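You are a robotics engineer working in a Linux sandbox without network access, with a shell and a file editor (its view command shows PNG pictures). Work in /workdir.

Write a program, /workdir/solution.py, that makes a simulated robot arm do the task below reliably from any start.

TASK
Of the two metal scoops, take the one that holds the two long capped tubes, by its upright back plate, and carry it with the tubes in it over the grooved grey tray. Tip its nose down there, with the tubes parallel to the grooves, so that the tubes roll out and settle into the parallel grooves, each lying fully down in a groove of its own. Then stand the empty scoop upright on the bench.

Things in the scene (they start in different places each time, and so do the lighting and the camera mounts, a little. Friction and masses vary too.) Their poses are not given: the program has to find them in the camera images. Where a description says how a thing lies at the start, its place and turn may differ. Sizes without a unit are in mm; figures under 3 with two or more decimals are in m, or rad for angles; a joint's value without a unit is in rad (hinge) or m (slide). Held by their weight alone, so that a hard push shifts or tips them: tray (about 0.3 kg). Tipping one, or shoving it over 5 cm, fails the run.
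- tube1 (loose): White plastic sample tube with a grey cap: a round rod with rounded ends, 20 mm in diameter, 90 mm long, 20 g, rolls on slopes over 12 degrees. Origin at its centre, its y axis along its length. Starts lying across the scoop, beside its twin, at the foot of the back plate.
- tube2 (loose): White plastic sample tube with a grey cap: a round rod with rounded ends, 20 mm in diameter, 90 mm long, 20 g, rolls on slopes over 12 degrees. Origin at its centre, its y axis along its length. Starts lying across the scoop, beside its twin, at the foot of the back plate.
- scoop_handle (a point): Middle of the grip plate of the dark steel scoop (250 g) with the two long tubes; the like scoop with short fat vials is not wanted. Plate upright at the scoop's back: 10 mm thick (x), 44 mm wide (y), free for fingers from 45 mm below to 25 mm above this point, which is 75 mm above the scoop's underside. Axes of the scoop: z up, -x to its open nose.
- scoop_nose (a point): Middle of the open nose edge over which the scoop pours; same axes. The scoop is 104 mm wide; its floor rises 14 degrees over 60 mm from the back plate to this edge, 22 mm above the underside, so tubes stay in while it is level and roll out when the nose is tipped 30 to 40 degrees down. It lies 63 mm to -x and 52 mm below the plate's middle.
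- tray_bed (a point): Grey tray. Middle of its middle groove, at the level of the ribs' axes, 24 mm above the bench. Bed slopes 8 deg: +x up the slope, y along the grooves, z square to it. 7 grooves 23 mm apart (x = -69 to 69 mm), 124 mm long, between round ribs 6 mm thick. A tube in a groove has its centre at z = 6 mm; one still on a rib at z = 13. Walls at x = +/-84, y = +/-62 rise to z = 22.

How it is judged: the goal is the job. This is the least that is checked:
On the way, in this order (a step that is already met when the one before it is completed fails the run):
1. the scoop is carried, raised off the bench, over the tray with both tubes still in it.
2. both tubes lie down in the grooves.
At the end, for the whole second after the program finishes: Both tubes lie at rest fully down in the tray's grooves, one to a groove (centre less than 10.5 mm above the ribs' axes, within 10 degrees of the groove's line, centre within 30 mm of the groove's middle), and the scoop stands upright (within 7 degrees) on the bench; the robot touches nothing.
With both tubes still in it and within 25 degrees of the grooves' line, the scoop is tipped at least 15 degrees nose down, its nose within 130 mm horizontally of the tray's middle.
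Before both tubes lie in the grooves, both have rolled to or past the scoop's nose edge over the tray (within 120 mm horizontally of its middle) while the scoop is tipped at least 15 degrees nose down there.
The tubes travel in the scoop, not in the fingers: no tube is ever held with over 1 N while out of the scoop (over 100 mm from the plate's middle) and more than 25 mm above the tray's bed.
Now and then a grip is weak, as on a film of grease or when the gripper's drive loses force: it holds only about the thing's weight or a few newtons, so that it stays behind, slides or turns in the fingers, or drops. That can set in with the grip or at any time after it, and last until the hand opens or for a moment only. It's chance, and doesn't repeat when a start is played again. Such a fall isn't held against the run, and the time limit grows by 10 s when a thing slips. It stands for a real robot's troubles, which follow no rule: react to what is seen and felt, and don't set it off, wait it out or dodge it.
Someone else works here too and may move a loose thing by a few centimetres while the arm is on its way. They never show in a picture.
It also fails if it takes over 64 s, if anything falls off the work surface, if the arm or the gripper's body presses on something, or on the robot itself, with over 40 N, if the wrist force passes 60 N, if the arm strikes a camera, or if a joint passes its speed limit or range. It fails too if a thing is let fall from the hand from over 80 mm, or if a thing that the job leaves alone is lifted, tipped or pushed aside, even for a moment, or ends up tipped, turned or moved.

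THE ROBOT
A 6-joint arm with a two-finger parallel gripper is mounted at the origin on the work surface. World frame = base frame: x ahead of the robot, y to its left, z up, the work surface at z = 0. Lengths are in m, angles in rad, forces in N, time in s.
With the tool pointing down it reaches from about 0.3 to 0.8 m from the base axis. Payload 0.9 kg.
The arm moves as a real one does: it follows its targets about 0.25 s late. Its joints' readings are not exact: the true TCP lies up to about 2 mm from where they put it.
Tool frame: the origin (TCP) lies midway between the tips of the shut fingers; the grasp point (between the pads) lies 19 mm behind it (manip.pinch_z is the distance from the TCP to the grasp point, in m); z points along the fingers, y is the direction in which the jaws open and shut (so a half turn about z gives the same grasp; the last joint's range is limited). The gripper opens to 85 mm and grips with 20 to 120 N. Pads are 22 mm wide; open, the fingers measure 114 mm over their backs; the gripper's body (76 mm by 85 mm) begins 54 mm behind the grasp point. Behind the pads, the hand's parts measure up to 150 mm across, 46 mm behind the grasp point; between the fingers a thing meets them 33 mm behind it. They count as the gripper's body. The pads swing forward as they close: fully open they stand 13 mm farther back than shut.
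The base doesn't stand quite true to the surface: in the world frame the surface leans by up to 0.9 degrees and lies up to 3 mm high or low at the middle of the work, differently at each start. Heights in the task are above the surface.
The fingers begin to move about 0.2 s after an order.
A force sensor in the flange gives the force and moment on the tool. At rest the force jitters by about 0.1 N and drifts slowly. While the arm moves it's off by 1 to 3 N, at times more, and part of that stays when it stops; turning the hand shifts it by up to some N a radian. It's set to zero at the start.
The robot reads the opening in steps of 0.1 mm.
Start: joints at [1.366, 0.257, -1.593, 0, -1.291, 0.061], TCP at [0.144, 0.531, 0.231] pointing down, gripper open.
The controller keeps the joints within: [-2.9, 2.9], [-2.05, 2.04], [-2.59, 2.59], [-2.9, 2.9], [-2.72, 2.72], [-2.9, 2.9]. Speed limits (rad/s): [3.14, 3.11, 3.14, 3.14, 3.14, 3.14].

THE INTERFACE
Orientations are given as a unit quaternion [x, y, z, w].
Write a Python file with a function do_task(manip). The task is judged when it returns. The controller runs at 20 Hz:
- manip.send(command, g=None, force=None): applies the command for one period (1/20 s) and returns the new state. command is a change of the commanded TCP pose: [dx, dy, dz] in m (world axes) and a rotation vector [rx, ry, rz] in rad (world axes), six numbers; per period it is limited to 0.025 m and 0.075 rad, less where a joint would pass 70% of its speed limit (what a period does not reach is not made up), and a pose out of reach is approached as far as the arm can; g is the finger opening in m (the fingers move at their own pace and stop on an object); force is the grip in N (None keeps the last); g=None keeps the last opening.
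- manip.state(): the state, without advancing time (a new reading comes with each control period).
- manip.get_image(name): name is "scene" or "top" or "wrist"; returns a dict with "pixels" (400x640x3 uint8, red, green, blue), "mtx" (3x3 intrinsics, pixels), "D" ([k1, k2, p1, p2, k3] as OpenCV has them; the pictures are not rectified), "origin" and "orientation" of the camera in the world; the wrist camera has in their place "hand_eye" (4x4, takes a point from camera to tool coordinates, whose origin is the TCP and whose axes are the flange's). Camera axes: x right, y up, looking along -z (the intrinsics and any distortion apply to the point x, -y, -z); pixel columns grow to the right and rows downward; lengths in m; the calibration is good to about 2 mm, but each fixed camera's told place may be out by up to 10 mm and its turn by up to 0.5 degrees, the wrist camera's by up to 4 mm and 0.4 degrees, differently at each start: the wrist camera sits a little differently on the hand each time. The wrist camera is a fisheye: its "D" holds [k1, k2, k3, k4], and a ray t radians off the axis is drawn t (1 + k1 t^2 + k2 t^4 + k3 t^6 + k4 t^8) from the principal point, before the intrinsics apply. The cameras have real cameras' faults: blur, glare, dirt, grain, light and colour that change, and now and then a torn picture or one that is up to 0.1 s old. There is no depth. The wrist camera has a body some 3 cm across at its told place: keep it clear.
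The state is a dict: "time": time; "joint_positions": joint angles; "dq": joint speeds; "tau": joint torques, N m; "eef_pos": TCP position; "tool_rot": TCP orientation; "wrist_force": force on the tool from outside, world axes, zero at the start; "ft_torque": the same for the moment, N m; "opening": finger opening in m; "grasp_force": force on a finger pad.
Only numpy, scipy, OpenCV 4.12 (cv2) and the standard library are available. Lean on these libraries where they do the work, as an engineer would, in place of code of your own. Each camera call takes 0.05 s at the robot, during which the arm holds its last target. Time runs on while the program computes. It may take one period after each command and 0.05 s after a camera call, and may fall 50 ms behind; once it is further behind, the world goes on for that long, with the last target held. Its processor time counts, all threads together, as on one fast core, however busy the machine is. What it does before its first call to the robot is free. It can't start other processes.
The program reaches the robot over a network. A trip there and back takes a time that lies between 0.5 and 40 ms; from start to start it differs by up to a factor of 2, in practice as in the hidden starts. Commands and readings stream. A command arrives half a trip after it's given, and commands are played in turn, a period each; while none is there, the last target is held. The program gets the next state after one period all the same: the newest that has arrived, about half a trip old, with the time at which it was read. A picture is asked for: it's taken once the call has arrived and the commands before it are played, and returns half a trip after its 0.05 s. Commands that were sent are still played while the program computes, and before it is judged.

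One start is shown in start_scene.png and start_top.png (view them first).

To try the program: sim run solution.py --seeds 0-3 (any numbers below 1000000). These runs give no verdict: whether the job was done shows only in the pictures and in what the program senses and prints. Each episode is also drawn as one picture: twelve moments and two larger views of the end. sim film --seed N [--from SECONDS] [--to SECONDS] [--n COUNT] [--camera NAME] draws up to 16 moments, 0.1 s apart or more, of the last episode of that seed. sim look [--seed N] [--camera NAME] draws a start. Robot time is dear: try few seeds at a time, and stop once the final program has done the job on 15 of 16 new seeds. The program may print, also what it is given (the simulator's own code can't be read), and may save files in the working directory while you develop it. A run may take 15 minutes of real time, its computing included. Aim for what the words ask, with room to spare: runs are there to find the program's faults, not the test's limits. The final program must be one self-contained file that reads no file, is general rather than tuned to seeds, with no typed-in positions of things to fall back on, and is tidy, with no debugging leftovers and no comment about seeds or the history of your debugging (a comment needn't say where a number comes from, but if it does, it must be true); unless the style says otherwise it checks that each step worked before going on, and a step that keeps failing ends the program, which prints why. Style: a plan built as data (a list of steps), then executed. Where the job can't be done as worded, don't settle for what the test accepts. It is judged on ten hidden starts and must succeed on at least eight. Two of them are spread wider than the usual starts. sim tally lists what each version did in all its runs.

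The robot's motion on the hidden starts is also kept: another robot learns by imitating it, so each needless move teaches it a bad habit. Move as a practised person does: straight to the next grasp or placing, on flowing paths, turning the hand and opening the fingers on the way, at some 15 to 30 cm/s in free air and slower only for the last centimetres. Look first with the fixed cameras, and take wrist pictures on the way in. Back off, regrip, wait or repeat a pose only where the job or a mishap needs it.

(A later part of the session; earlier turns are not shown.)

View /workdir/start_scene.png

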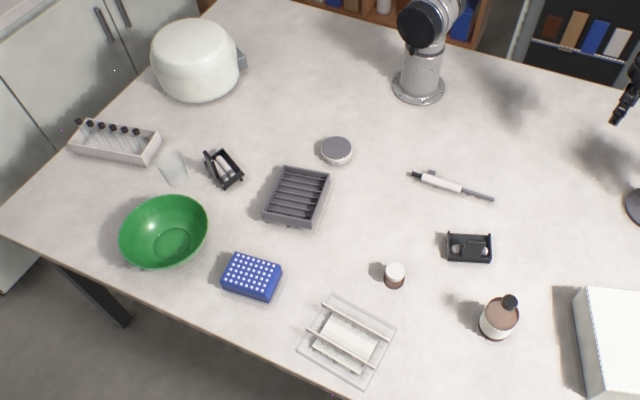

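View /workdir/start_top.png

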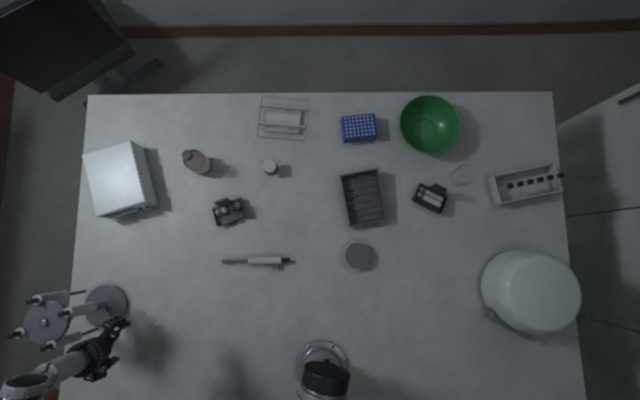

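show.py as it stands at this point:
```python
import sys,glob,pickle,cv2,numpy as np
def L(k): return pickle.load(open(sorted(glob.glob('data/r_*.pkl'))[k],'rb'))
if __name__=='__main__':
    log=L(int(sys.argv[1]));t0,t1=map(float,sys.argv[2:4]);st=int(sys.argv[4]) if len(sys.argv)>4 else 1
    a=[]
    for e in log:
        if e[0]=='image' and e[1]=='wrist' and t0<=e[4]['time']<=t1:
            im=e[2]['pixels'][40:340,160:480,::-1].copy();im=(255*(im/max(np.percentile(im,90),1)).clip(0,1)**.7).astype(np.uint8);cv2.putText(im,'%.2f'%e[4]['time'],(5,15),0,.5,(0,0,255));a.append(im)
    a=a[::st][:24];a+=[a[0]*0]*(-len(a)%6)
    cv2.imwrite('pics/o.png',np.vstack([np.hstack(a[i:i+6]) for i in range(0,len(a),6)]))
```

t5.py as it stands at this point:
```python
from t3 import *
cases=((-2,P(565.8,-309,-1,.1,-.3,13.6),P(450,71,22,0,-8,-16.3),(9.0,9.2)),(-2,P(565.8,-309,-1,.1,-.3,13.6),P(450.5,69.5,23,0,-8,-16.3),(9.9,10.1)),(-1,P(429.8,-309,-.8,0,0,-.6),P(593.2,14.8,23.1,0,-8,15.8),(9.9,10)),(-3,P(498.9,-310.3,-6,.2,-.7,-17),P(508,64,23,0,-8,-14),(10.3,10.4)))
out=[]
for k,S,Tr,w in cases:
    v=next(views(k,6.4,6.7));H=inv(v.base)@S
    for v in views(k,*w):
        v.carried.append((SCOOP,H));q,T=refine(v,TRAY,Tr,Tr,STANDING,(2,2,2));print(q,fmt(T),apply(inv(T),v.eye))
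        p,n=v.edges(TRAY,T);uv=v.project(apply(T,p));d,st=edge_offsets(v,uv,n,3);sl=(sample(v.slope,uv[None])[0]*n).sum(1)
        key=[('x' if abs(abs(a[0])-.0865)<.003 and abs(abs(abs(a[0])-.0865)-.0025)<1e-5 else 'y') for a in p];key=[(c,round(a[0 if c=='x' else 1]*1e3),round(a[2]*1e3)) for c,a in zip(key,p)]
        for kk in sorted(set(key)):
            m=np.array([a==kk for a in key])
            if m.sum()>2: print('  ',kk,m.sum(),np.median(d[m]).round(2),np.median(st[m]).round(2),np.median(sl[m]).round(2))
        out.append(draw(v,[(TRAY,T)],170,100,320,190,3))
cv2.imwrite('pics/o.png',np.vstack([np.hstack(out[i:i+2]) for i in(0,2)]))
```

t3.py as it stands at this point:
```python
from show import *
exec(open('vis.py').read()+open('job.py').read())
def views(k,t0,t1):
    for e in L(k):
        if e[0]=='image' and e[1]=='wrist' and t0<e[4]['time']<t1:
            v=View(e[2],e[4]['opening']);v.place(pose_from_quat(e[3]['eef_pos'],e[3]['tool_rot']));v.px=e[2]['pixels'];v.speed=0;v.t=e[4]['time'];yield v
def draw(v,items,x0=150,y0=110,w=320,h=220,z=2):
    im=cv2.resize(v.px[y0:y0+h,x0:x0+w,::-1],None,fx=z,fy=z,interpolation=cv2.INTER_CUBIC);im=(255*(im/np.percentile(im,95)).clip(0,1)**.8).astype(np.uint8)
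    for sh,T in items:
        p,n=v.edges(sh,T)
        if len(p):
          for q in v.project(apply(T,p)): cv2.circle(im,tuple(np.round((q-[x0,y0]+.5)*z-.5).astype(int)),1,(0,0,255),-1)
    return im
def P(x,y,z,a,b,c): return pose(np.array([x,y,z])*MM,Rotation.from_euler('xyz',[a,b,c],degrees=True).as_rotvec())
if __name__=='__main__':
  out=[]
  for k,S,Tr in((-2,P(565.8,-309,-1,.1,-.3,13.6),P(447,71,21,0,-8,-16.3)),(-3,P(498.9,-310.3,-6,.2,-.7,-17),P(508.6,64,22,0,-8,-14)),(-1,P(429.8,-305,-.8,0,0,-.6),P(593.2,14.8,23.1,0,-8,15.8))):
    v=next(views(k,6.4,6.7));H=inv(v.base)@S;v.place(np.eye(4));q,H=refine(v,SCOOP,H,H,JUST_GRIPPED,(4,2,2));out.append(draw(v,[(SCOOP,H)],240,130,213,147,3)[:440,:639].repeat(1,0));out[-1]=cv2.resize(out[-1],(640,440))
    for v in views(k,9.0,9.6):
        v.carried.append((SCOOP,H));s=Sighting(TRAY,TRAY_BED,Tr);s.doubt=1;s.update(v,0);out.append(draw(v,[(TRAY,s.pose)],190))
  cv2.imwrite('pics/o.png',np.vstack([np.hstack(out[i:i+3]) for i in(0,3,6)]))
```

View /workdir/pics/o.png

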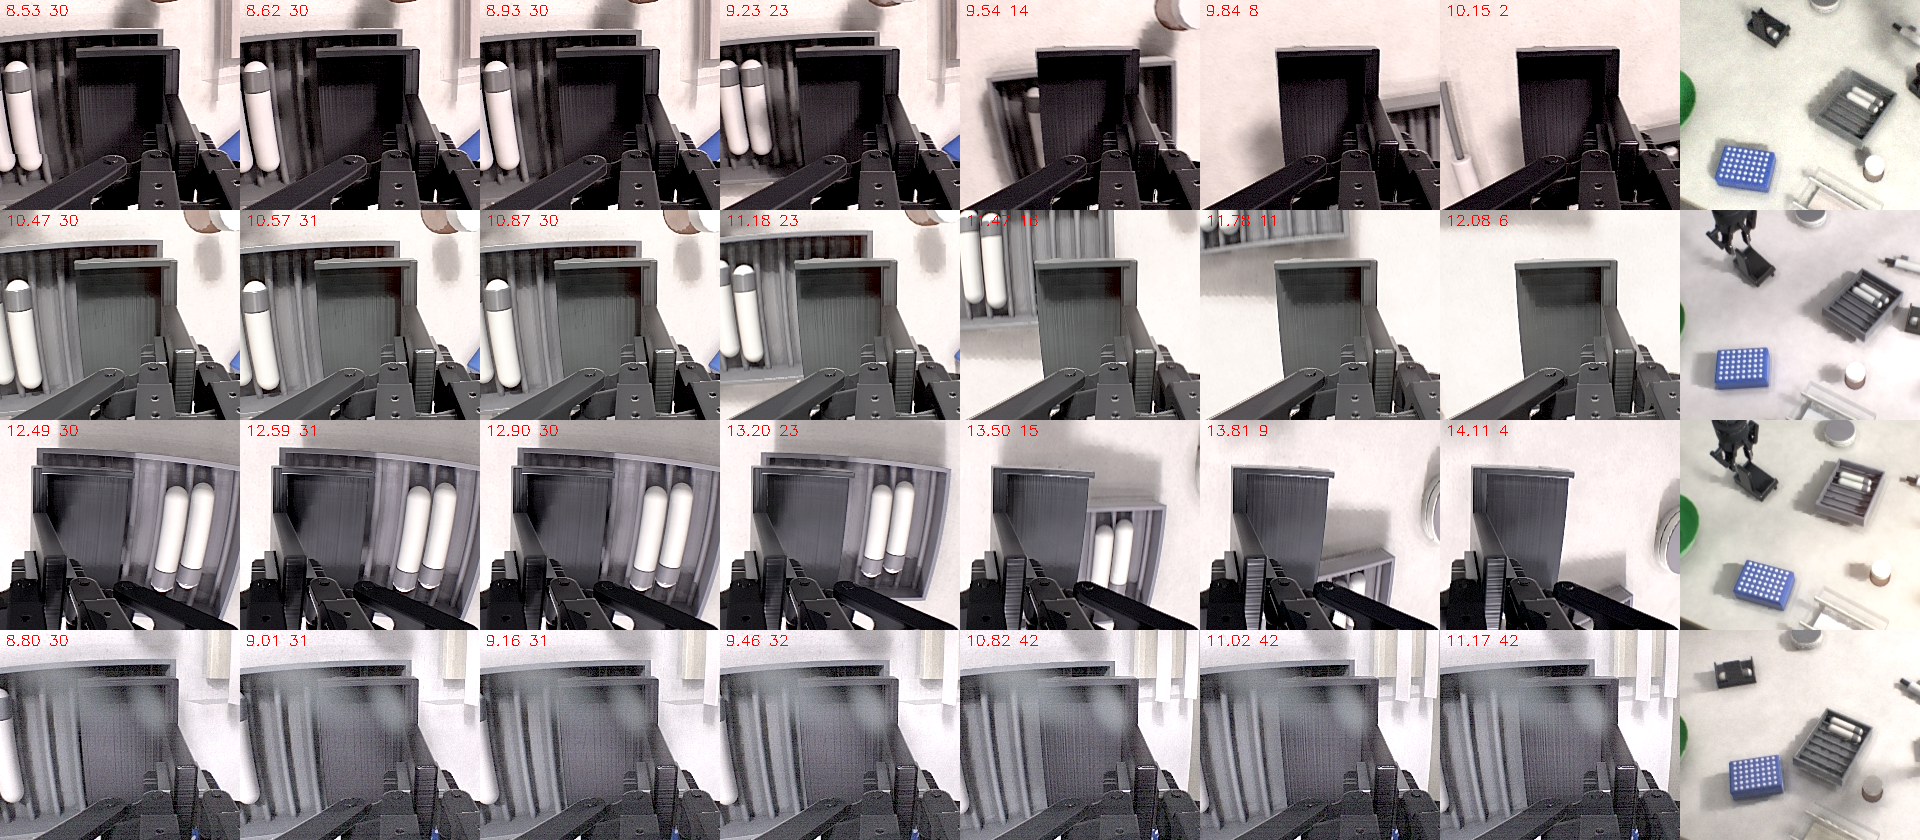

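```bash
cd /workdir; sed -i "s/exec(open('vis.py').read()+open('job.py').read())/exec(open('dev.py').read())/" t3.py; cat > t5.py <<'E'
from t3 import *
out=[]
S=P(582,-246.5,-3,0,0,-16.2)
for v in list(views(-2,4.5,5.3))+list(views(-2,16.6,17)):
    q,T=locate(v,SCOOP,S,level(S,0),STANDING);print(v.t,q,fmt(T));out.append(draw(v,[(SCOOP,T)],240,130,213,147,3)[:440,:639])
H=inv(next(views(-2,6.2,6.4)).base)@S
for v in views(-2,6.9,7.3):
    v.place(np.eye(4));q,T=refine(v,SCOOP,H,H,JUST_GRIPPED,(4,2,2));out.append(draw(v,[(SCOOP,T)],240,130,213,147,3)[:440,:639])
Tr=P(609.5,42.7,21.6,0,-8,-3.9);H=inv(next(views(-1,4.5,4.7)).base)@P(528.8,308.4,5,0,0,11.7)
for v in list(views(-1,6.6,7.4))+list(views(-1,8.7,9.1))+list(views(-1,14.7,14.8)):
    v.carried.append((SCOOP,H));q,T=locate(v,TRAY,Tr,level(Tr,0)@TRAY_BED,STANDING);print(v.t,q,fmt(T));out.append(draw(v,[(TRAY,T)],110,100,320,220,2)[:440,:639])
cv2.imwrite('pics/o.png',np.vstack([np.hstack(out[i:i+3]) for i in(0,3,6,9)]))
E
python3 t5.py
```

View /workdir/pics/o.png

```text
4.6417 0.8386251402953006 (582.0 -246.9 -2.6 | 0.1 -0.0 -16.1)
4.9417 0.8441335650276913 (581.2 -246.5 -5.9 | 0.3 -0.3 -16.5)
5.25 0.8233790677195223 (586.4 -248.9 8.3 | 0.0 0.2 -16.2)
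16.7083 0.8182749428582786 (581.2 -246.4 -5.2 | 0.4 -0.4 -16.5)
6.725 0.9080180075438191 (607.2 41.5 15.8 | -0.6 -8.0 -3.9)
7.0333 0.9818824353345542 (609.6 42.6 21.6 | -0.1 -8.0 -3.9)
7.3 0.9717268165239052 (612.1 42.7 28.1 | 0.1 -8.0 -3.9)
8.8 0.961087780672957 (620.8 42.0 27.9 | -0.1 -8.0 -3.6)
9.0083 0.9810803328247752 (619.7 41.9 28.1 | -0.2 -8.0 -3.6)
14.75 0.9835856496733772 (615.3 42.5 27.6 | -0.1 -8.0 -3.8)
```

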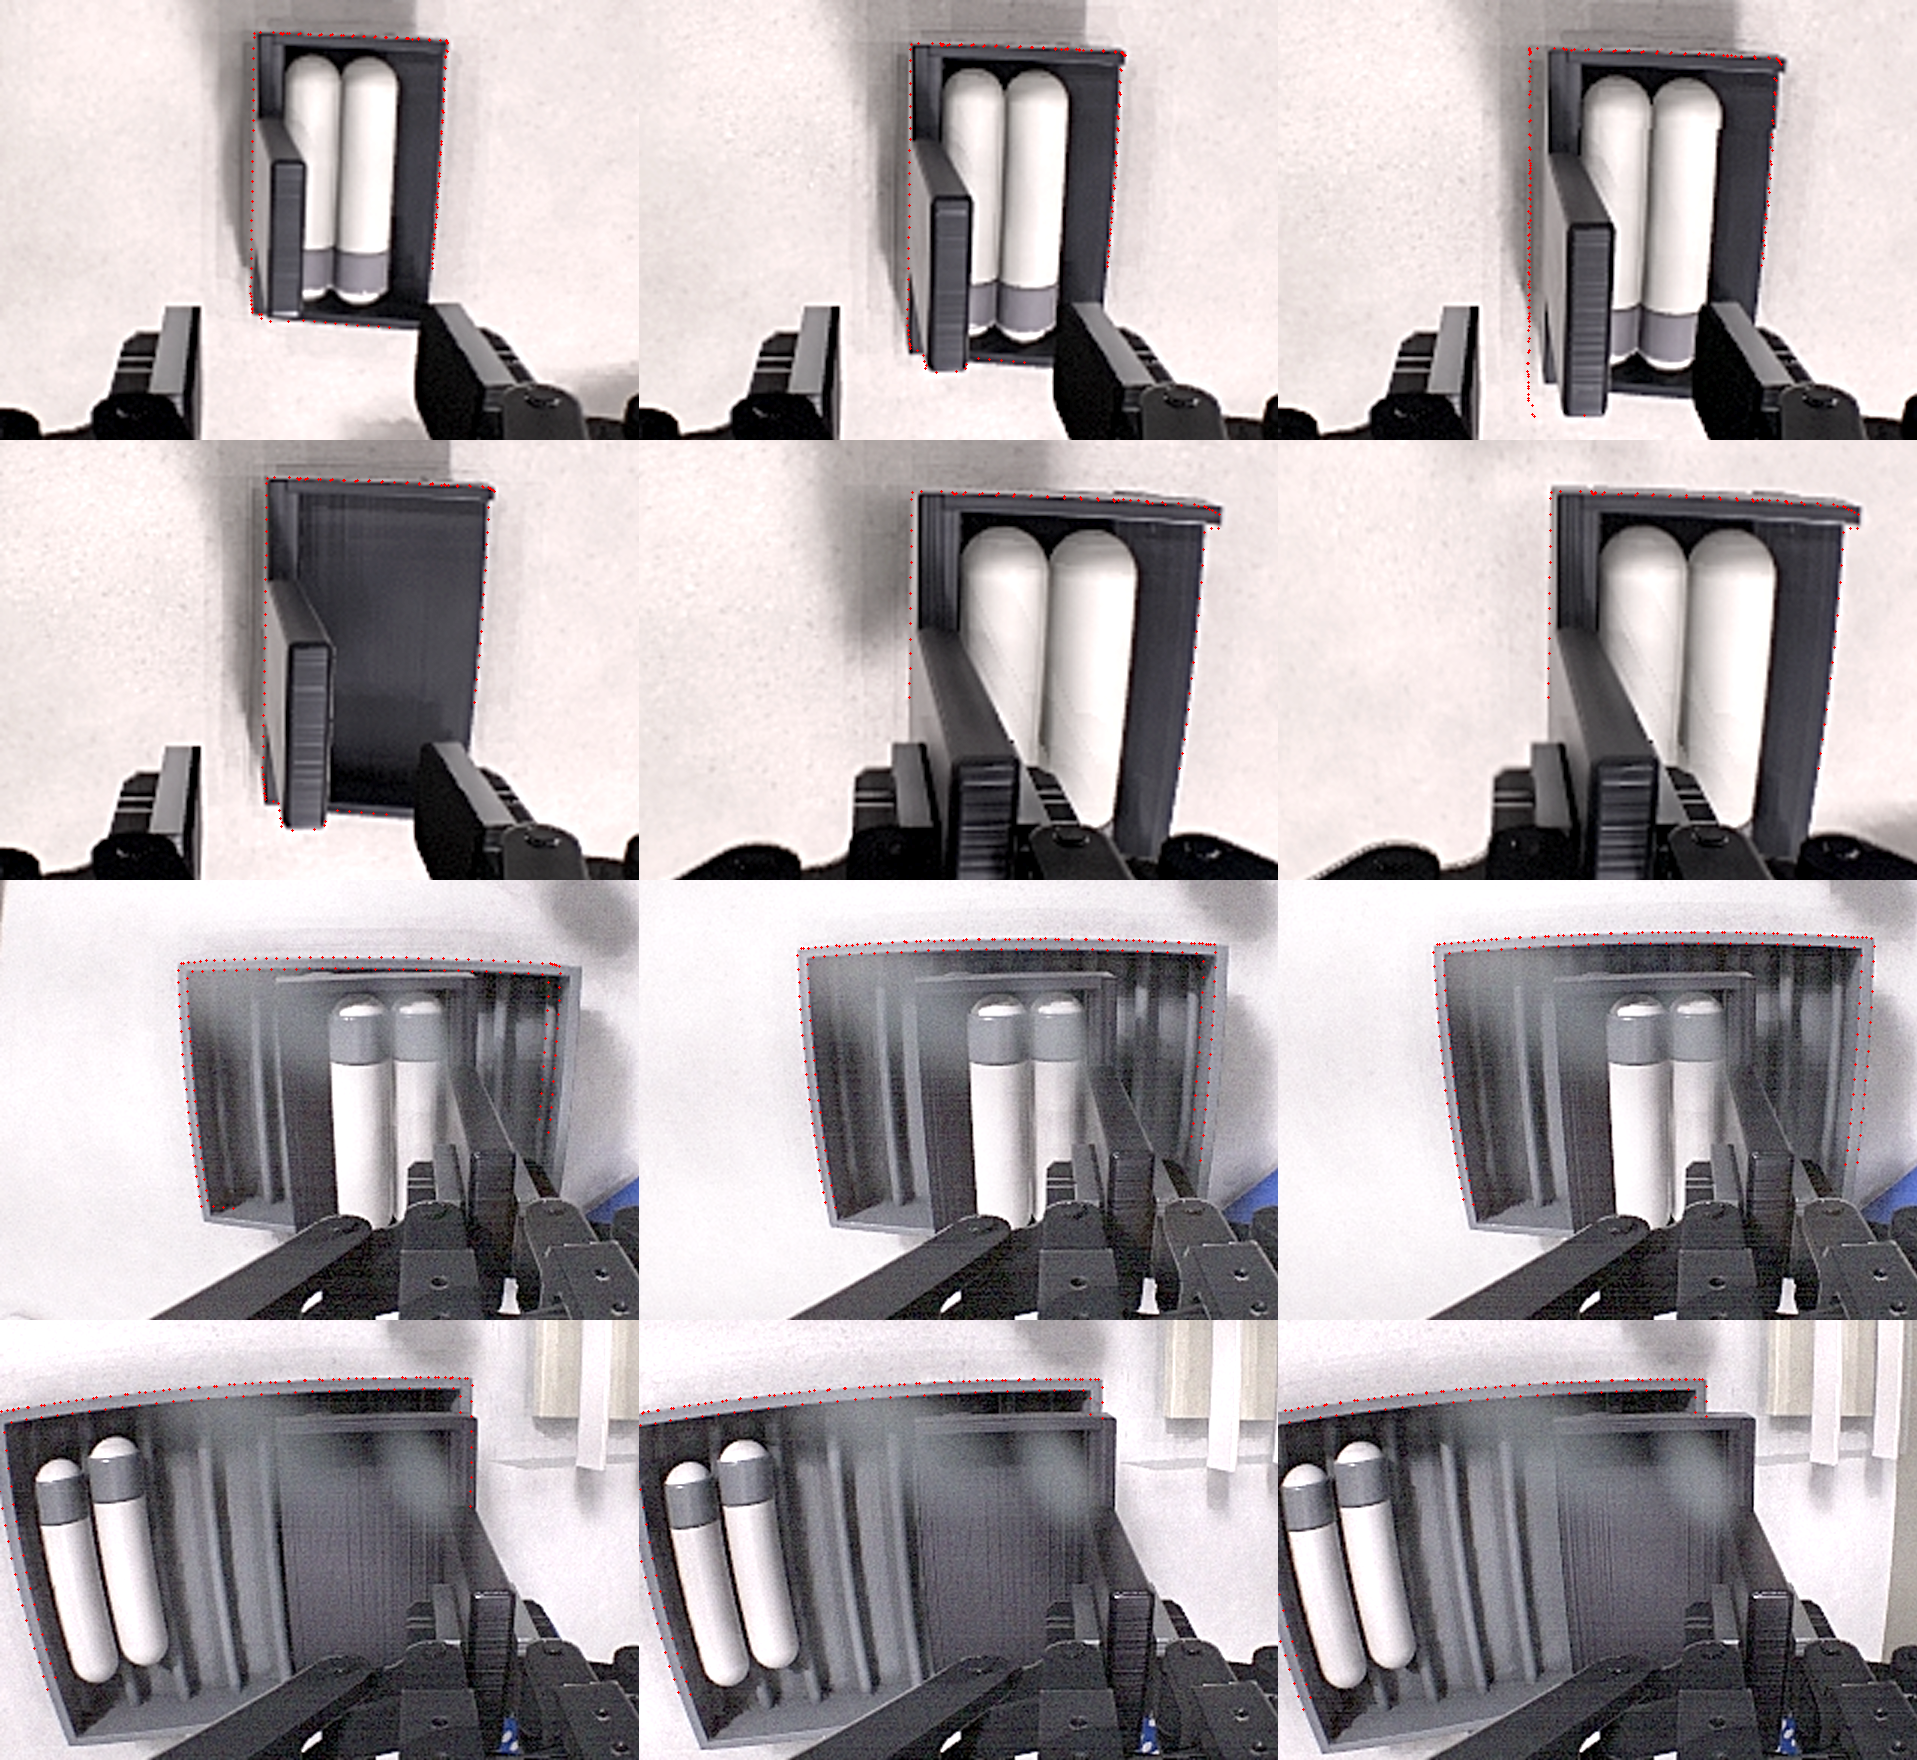

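```bash
cd /workdir; python3 - <<'E'
from show import *
for e in L(-1):
    if e[0]=='send' and (7.5<e[3]['time']<8.8 or 4.5<e[3]['time']<5.3): print(round(e[3]['time'],2),np.round(e[3]['wrist_force'],1),np.round(e[3]['grasp_force'],1),e[3]['opening'])
E
cat > t6.py <<'E'
from t3 import *
# (log index, scoop pose, tray pose, grip time)
cases=((2,P(565.4,-309,-1.2,0,0,13.7),P(448.3,71.2,28.2,0,-8,-16.2)),(1,P(498.5,-310.2,-6.2,0,0,-17),P(508.3,64.7,23,0,-8,-14)),(3,P(429.6,-309.6,1,0,0,-.5),P(593.4,14,23.5,0,-8,15.8)),
(4,P(475,213.8,-1.5,0,0,-21.7),P(587.1,73,21.5,0,-8,-7.5)),(5,P(535.1,-241.5,-.4,0,0,-23.6),P(519.7,93.1,23.1,0,-8,-13.9)),(6,P(581.5,-246.5,-4.5,0,0,-16.3),P(492.9,11.2,20.3,0,-8,3.1)),(7,P(528.8,308.4,5,0,0,11.7),P(612.1,42.7,28.1,0,-8,-3.9)))
def frames():
  for k,S,Tr in cases:
    H=None;done=False
    for e in L(k):
        if e[0]=='image' and e[1]=='wrist':
            v=View(e[2],e[4]['opening']);v.place(pose_from_quat(e[3]['eef_pos'],e[3]['tool_rot']));v.px=e[2]['pixels'];v.t=e[4]['time'];v.k=k
            if e[4]['opening']<.012 and H is None: H=inv(v.base)@S
            if H is None:
                if apart(v.base,S)<.08: yield v,SCOOP,S,level(S,0)
            else:
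                done|=lean(v.base@H)>13
                if not done and apart(v.base,Tr)<.1: v.carried.append((SCOOP,H));yield v,TRAY,Tr,level(Tr,0)@TRAY_BED
def stats(v,sh,T):
    p,n=v.edges(sh,T);return edge_offsets(v,v.project(apply(T,p)),n,2)
if __name__=='__main__':
  M={'c.08':lambda s:np.clip(s/.08,0,1),'c.2':lambda s:np.clip(s/.2,0,1),'c.4':lambda s:np.clip(s/.4,0,1),'sqrt':lambda s:np.sqrt(np.clip(s,0,1)),'lin':lambda s:np.clip(s,0,1)}
  print(list(M))
  for v,sh,T,X in frames():
    ray=v.eye-T[:3,3];Hs=[refine(v,sh,T,X,STANDING)[1]]
    for rise in spread(.015,.005):
        _,Q=search(v,sh,pose(ray*rise/ray[2])@T,square(.007,.001),np.zeros((1,3)),140);Hs.append(refine(v,sh,Q,X,STANDING)[1])
    bad=np.array([norm((h-Hs[0])[:3,3])>.003 for h in Hs]);st=[stats(v,sh,h) for h in Hs];o=[]
    for f in M.values():
        sc=np.array([np.mean(np.exp(-.5*d**2)*f(s)) for d,s in st]);o.append(sc[~bad].max()/max(sc[bad].max() if bad.any() else 0,.01))
    print(v.k,'S' if sh is SCOOP else 'T','%.2f'%v.t,np.round(np.minimum(o,2),2),'dz %.1f'%((Hs[0]-T)[2,3]*1e3))
E
python3 t6.py
```

```text
4.56 [-2.2 -0.9  3.8] 43.0 0.009504
4.66 [-2.7 -0.1  3.1] 43.1 0.009504
4.71 [-2.7 -0.3  3.3] 43.1 0.009504
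4.76 [-2.7 -0.2  2.9] 29.0 0.009648
4.81 [-2.   0.6  2.3] 26.6 0.009648
4.86 [-1.7  0.7 -2.9] 25.7 0.009648
4.96 [-2.9 -0.  -5. ] 45.3 0.009504
5.01 [-1.9  0.6 -4.6] 45.3 0.009504
5.06 [-1.9  0.6 -2.9] 45.3 0.009504
5.11 [-0.8 -0.3 -5. ] 45.3 0.009504
5.16 [-1.8  0.9 -3.8] 45.3 0.009504
5.27 [-3.2  0.8 -4.8] 45.4 0.009504
7.55 [-1.  -0.3 -3.2] 45.4 0.009504
7.65 [-0.5  0.5 -3.5] 45.3 0.009504
7.7 [-0.7  1.4 -2.2] 45.3 0.009504
7.75 [-0.3 -0.1 -3.4] 45.4 0.009504
7.8 [-1.1 -0.  -3. ] 45.4 0.009504
7.85 [-1.   0.7 -2.6] 45.3 0.009504
7.9 [-3.4  0.1  2.8] 46.1 0.009504
7.95 [-2.2  0.  -0.4] 45.8 0.009504
8.0 [-1.7 -0.3 -1.1] 45.8 0.009504
8.05 [-2.6 -0.1 -1.5] 45.8 0.009504
8.1 [-3.4 -0.6 -1. ] 45.8 0.009504
8.15 [-3.5  0.2 -0.9] 45.8 0.009504
8.2 [-1.3  0.1 -2.8] 45.3 0.009504
8.25 [ 0.1  0.7 -5.4] 45.4 0.009504
8.3 [-1.5 -0.1 -4.5] 45.6 0.009504
8.35 [-1.  -0.3 -2. ] 46.3 0.009504
8.4 [-1.2  0.7 -3. ] 46.4 0.009504
8.45 [-0.9  0.5 -2.8] 46.4 0.009504
8.5 [-1.1  0.6 -2.8] 46.4 0.009504
8.55 [-1.2  0.3 -1.9] 46.4 0.009504
8.6 [-1.5  0.6 -2.4] 46.4 0.009504
8.65 [-0.6  0.7 -2.3] 46.4 0.009504
8.7 [-0.6  0.3 -1.7] 46.4 0.009504
8.75 [-0.9  0.2 -1.9] 46.4 0.009504
['c.08', 'c.2', 'c.4', 'sqrt', 'lin']
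2 S 4.38 [2. 2. 2. 2. 2.] dz -0.4
2 S 4.68 [2. 2. 2. 2. 2.] dz -2.3
2 S 4.99 [2. 2. 2. 2. 2.] dz -0.2
2 S 5.29 [2. 2. 2. 2. 2.] dz 0.1
2 S 5.60 [1.14 1.14 1.14 1.16 1.17] dz -5.4
2 T 9.08 [1.06 1.09 1.09 1.08 1.08] dz -0.5
2 T 9.38 [1.02 1.02 1.03 1.02 1.01] dz -0.2
2 T 9.69 [1.02 1.04 1.02 1.02 1.01] dz 0.3
2 T 9.99 [1.01 1.05 1.04 1.03 1.04] dz -0.0
1 S 4.07 [2. 2. 2. 2. 2.] dz -0.2
1 S 4.37 [1.04 1.07 1.14 1.1  1.13] dz 1.1
1 S 4.67 [1.21 1.3  1.36 1.3  1.37] dz 0.7
1 S 4.97 [1.24 1.35 1.39 1.32 1.4 ] dz 0.1
1 S 5.28 [1.25 1.35 1.38 1.33 1.4 ] dz -0.5
1 S 5.58 [1.22 1.3  1.33 1.29 1.36] dz 0.1
1 T 8.87 [1.08 1.14 1.16 1.13 1.17] dz -1.2
1 T 9.18 [1.15 1.17 1.18 1.17 1.18] dz -0.9
1 T 9.47 [1.11 1.15 1.13 1.12 1.12] dz -2.3
1 T 9.78 [1.11 1.13 1.16 1.15 1.18] dz -0.3
1 T 10.08 [1.05 1.08 1.1  1.09 1.14] dz -0.1
3 S 4.29 [1.06 1.07 1.07 1.06 1.06] dz 1.5
3 S 4.59 [1.04 1.05 1.02 1.02 1.  ] dz -8.0
3 S 4.90 [1.09 1.04 1.06 1.09 1.13] dz 0.1
3 S 5.20 [1.07 1.13 1.27 1.21 1.33] dz -0.3
3 S 5.50 [1.   1.09 1.24 1.18 1.25] dz -0.2
3 T 8.73 [2. 2. 2. 2. 2.] dz -1.0
3 T 9.04 [1.17 1.18 1.14 1.14 1.14] dz -0.5
3 T 9.34 [1.07 1.1  1.11 1.1  1.1 ] dz -0.1
3 T 9.64 [1.07 1.08 1.07 1.06 1.06] dz -0.1
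3 T 9.95 [1.07 1.06 1.04 1.04 1.03] dz 0.6
4 S 2.73 [1.07 1.06 1.06 1.06 1.07] dz -4.2
4 S 3.04 [1.19 1.25 1.25 1.27 1.33] dz -1.6
4 S 3.35 [1.18 1.26 1.26 1.25 1.29] dz -0.2
4 S 3.66 [1.17 1.28 1.37 1.32 1.41] dz 0.3
4 T 6.04 [2. 2. 2. 2. 2.] dz 0.3
4 T 6.35 [1.07 1.1  1.04 1.06 1.04] dz -0.1
4 T 6.65 [1.05 1.05 1.04 1.04 1.03] dz -0.2
4 T 6.96 [1.05 1.04 1.04 1.04 1.03] dz 0.2
4 T 7.27 [1.05 1.05 1.05 1.05 1.05] dz 0.4
5 S 4.08 [0.56 0.34 0.25 0.38 0.23] dz 2.0
5 S 4.38 [1.41 1.39 1.36 1.38 1.37] dz -2.8
5 S 4.69 [1.08 1.1  1.1  1.1  1.11] dz 0.1
5 S 5.00 [1.17 1.23 1.23 1.21 1.24] dz -0.0
5 T 8.28 [1.02 1.09 1.11 1.08 1.11] dz -0.3
5 T 8.57 [1.14 1.19 1.14 1.15 1.13] dz -0.1
5 T 8.89 [1.06 1.1  1.13 1.12 1.12] dz 0.0
5 T 9.16 [1.05 1.08 1.1  1.09 1.11] dz -0.0
6 S 4.33 [1.13 1.15 1.12 1.13 1.12] dz -0.6
6 S 4.64 [1.02 1.05 1.14 1.1  1.18] dz 1.9
6 S 4.94 [1.01 1.12 1.23 1.18 1.32] dz -1.1
6 S 5.25 [0.97 1.04 1.17 1.11 1.16] dz -2.3
6 T 8.17 [1.12 1.14 1.08 1.09 1.08] dz 0.1
6 T 8.47 [1.11 1.09 1.13 1.11 1.13] dz 0.2
6 T 8.78 [1.19 1.21 1.21 1.2  1.24] dz -0.2
6 T 9.10 [1.2  1.28 1.33 1.26 1.3 ] dz -0.1
6 T 9.41 [1.08 1.18 1.2  1.17 1.19] dz 0.0
6 T 9.66 [1.18 1.23 1.19 1.17 1.17] dz 0.3
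6 T 9.97 [1.1  1.15 1.18 1.13 1.17] dz 0.3
6 T 10.07 [1.1  1.14 1.17 1.13 1.17] dz 0.3
6 T 10.38 [1.11 1.12 1.07 1.11 1.08] dz 0.3
6 T 10.68 [1.09 1.05 1.04 1.06 1.05] dz -0.2
6 T 10.98 [1.11 1.13 1.1  1.12 1.08] dz 0.1
6 T 11.28 [1.08 1.05 1.03 1.05 1.04] dz 0.5
7 S 2.59 [1.05 1.06 1.07 1.07 1.08] dz -0.9
7 S 2.90 [1.25 1.25 1.22 1.25 1.26] dz -0.4
7 S 3.20 [1.18 1.2  1.18 1.19 1.18] dz -0.1
7 S 3.50 [1.16 1.19 1.21 1.2  1.22] dz 0.2
7 T 6.42 [1.   1.04 1.04 1.03 1.04] dz -0.3
7 T 6.72 [1.   1.01 1.01 1.01 1.02] dz -0.0
7 T 7.03 [0.98 0.99 0.99 0.99 0.99] dz -0.0
7 T 7.30 [1.   1.   1.01 1.   0.99] dz -0.0
7 T 7.60 [1.04 1.04 1.02 1.03 1.02] dz 0.1
```

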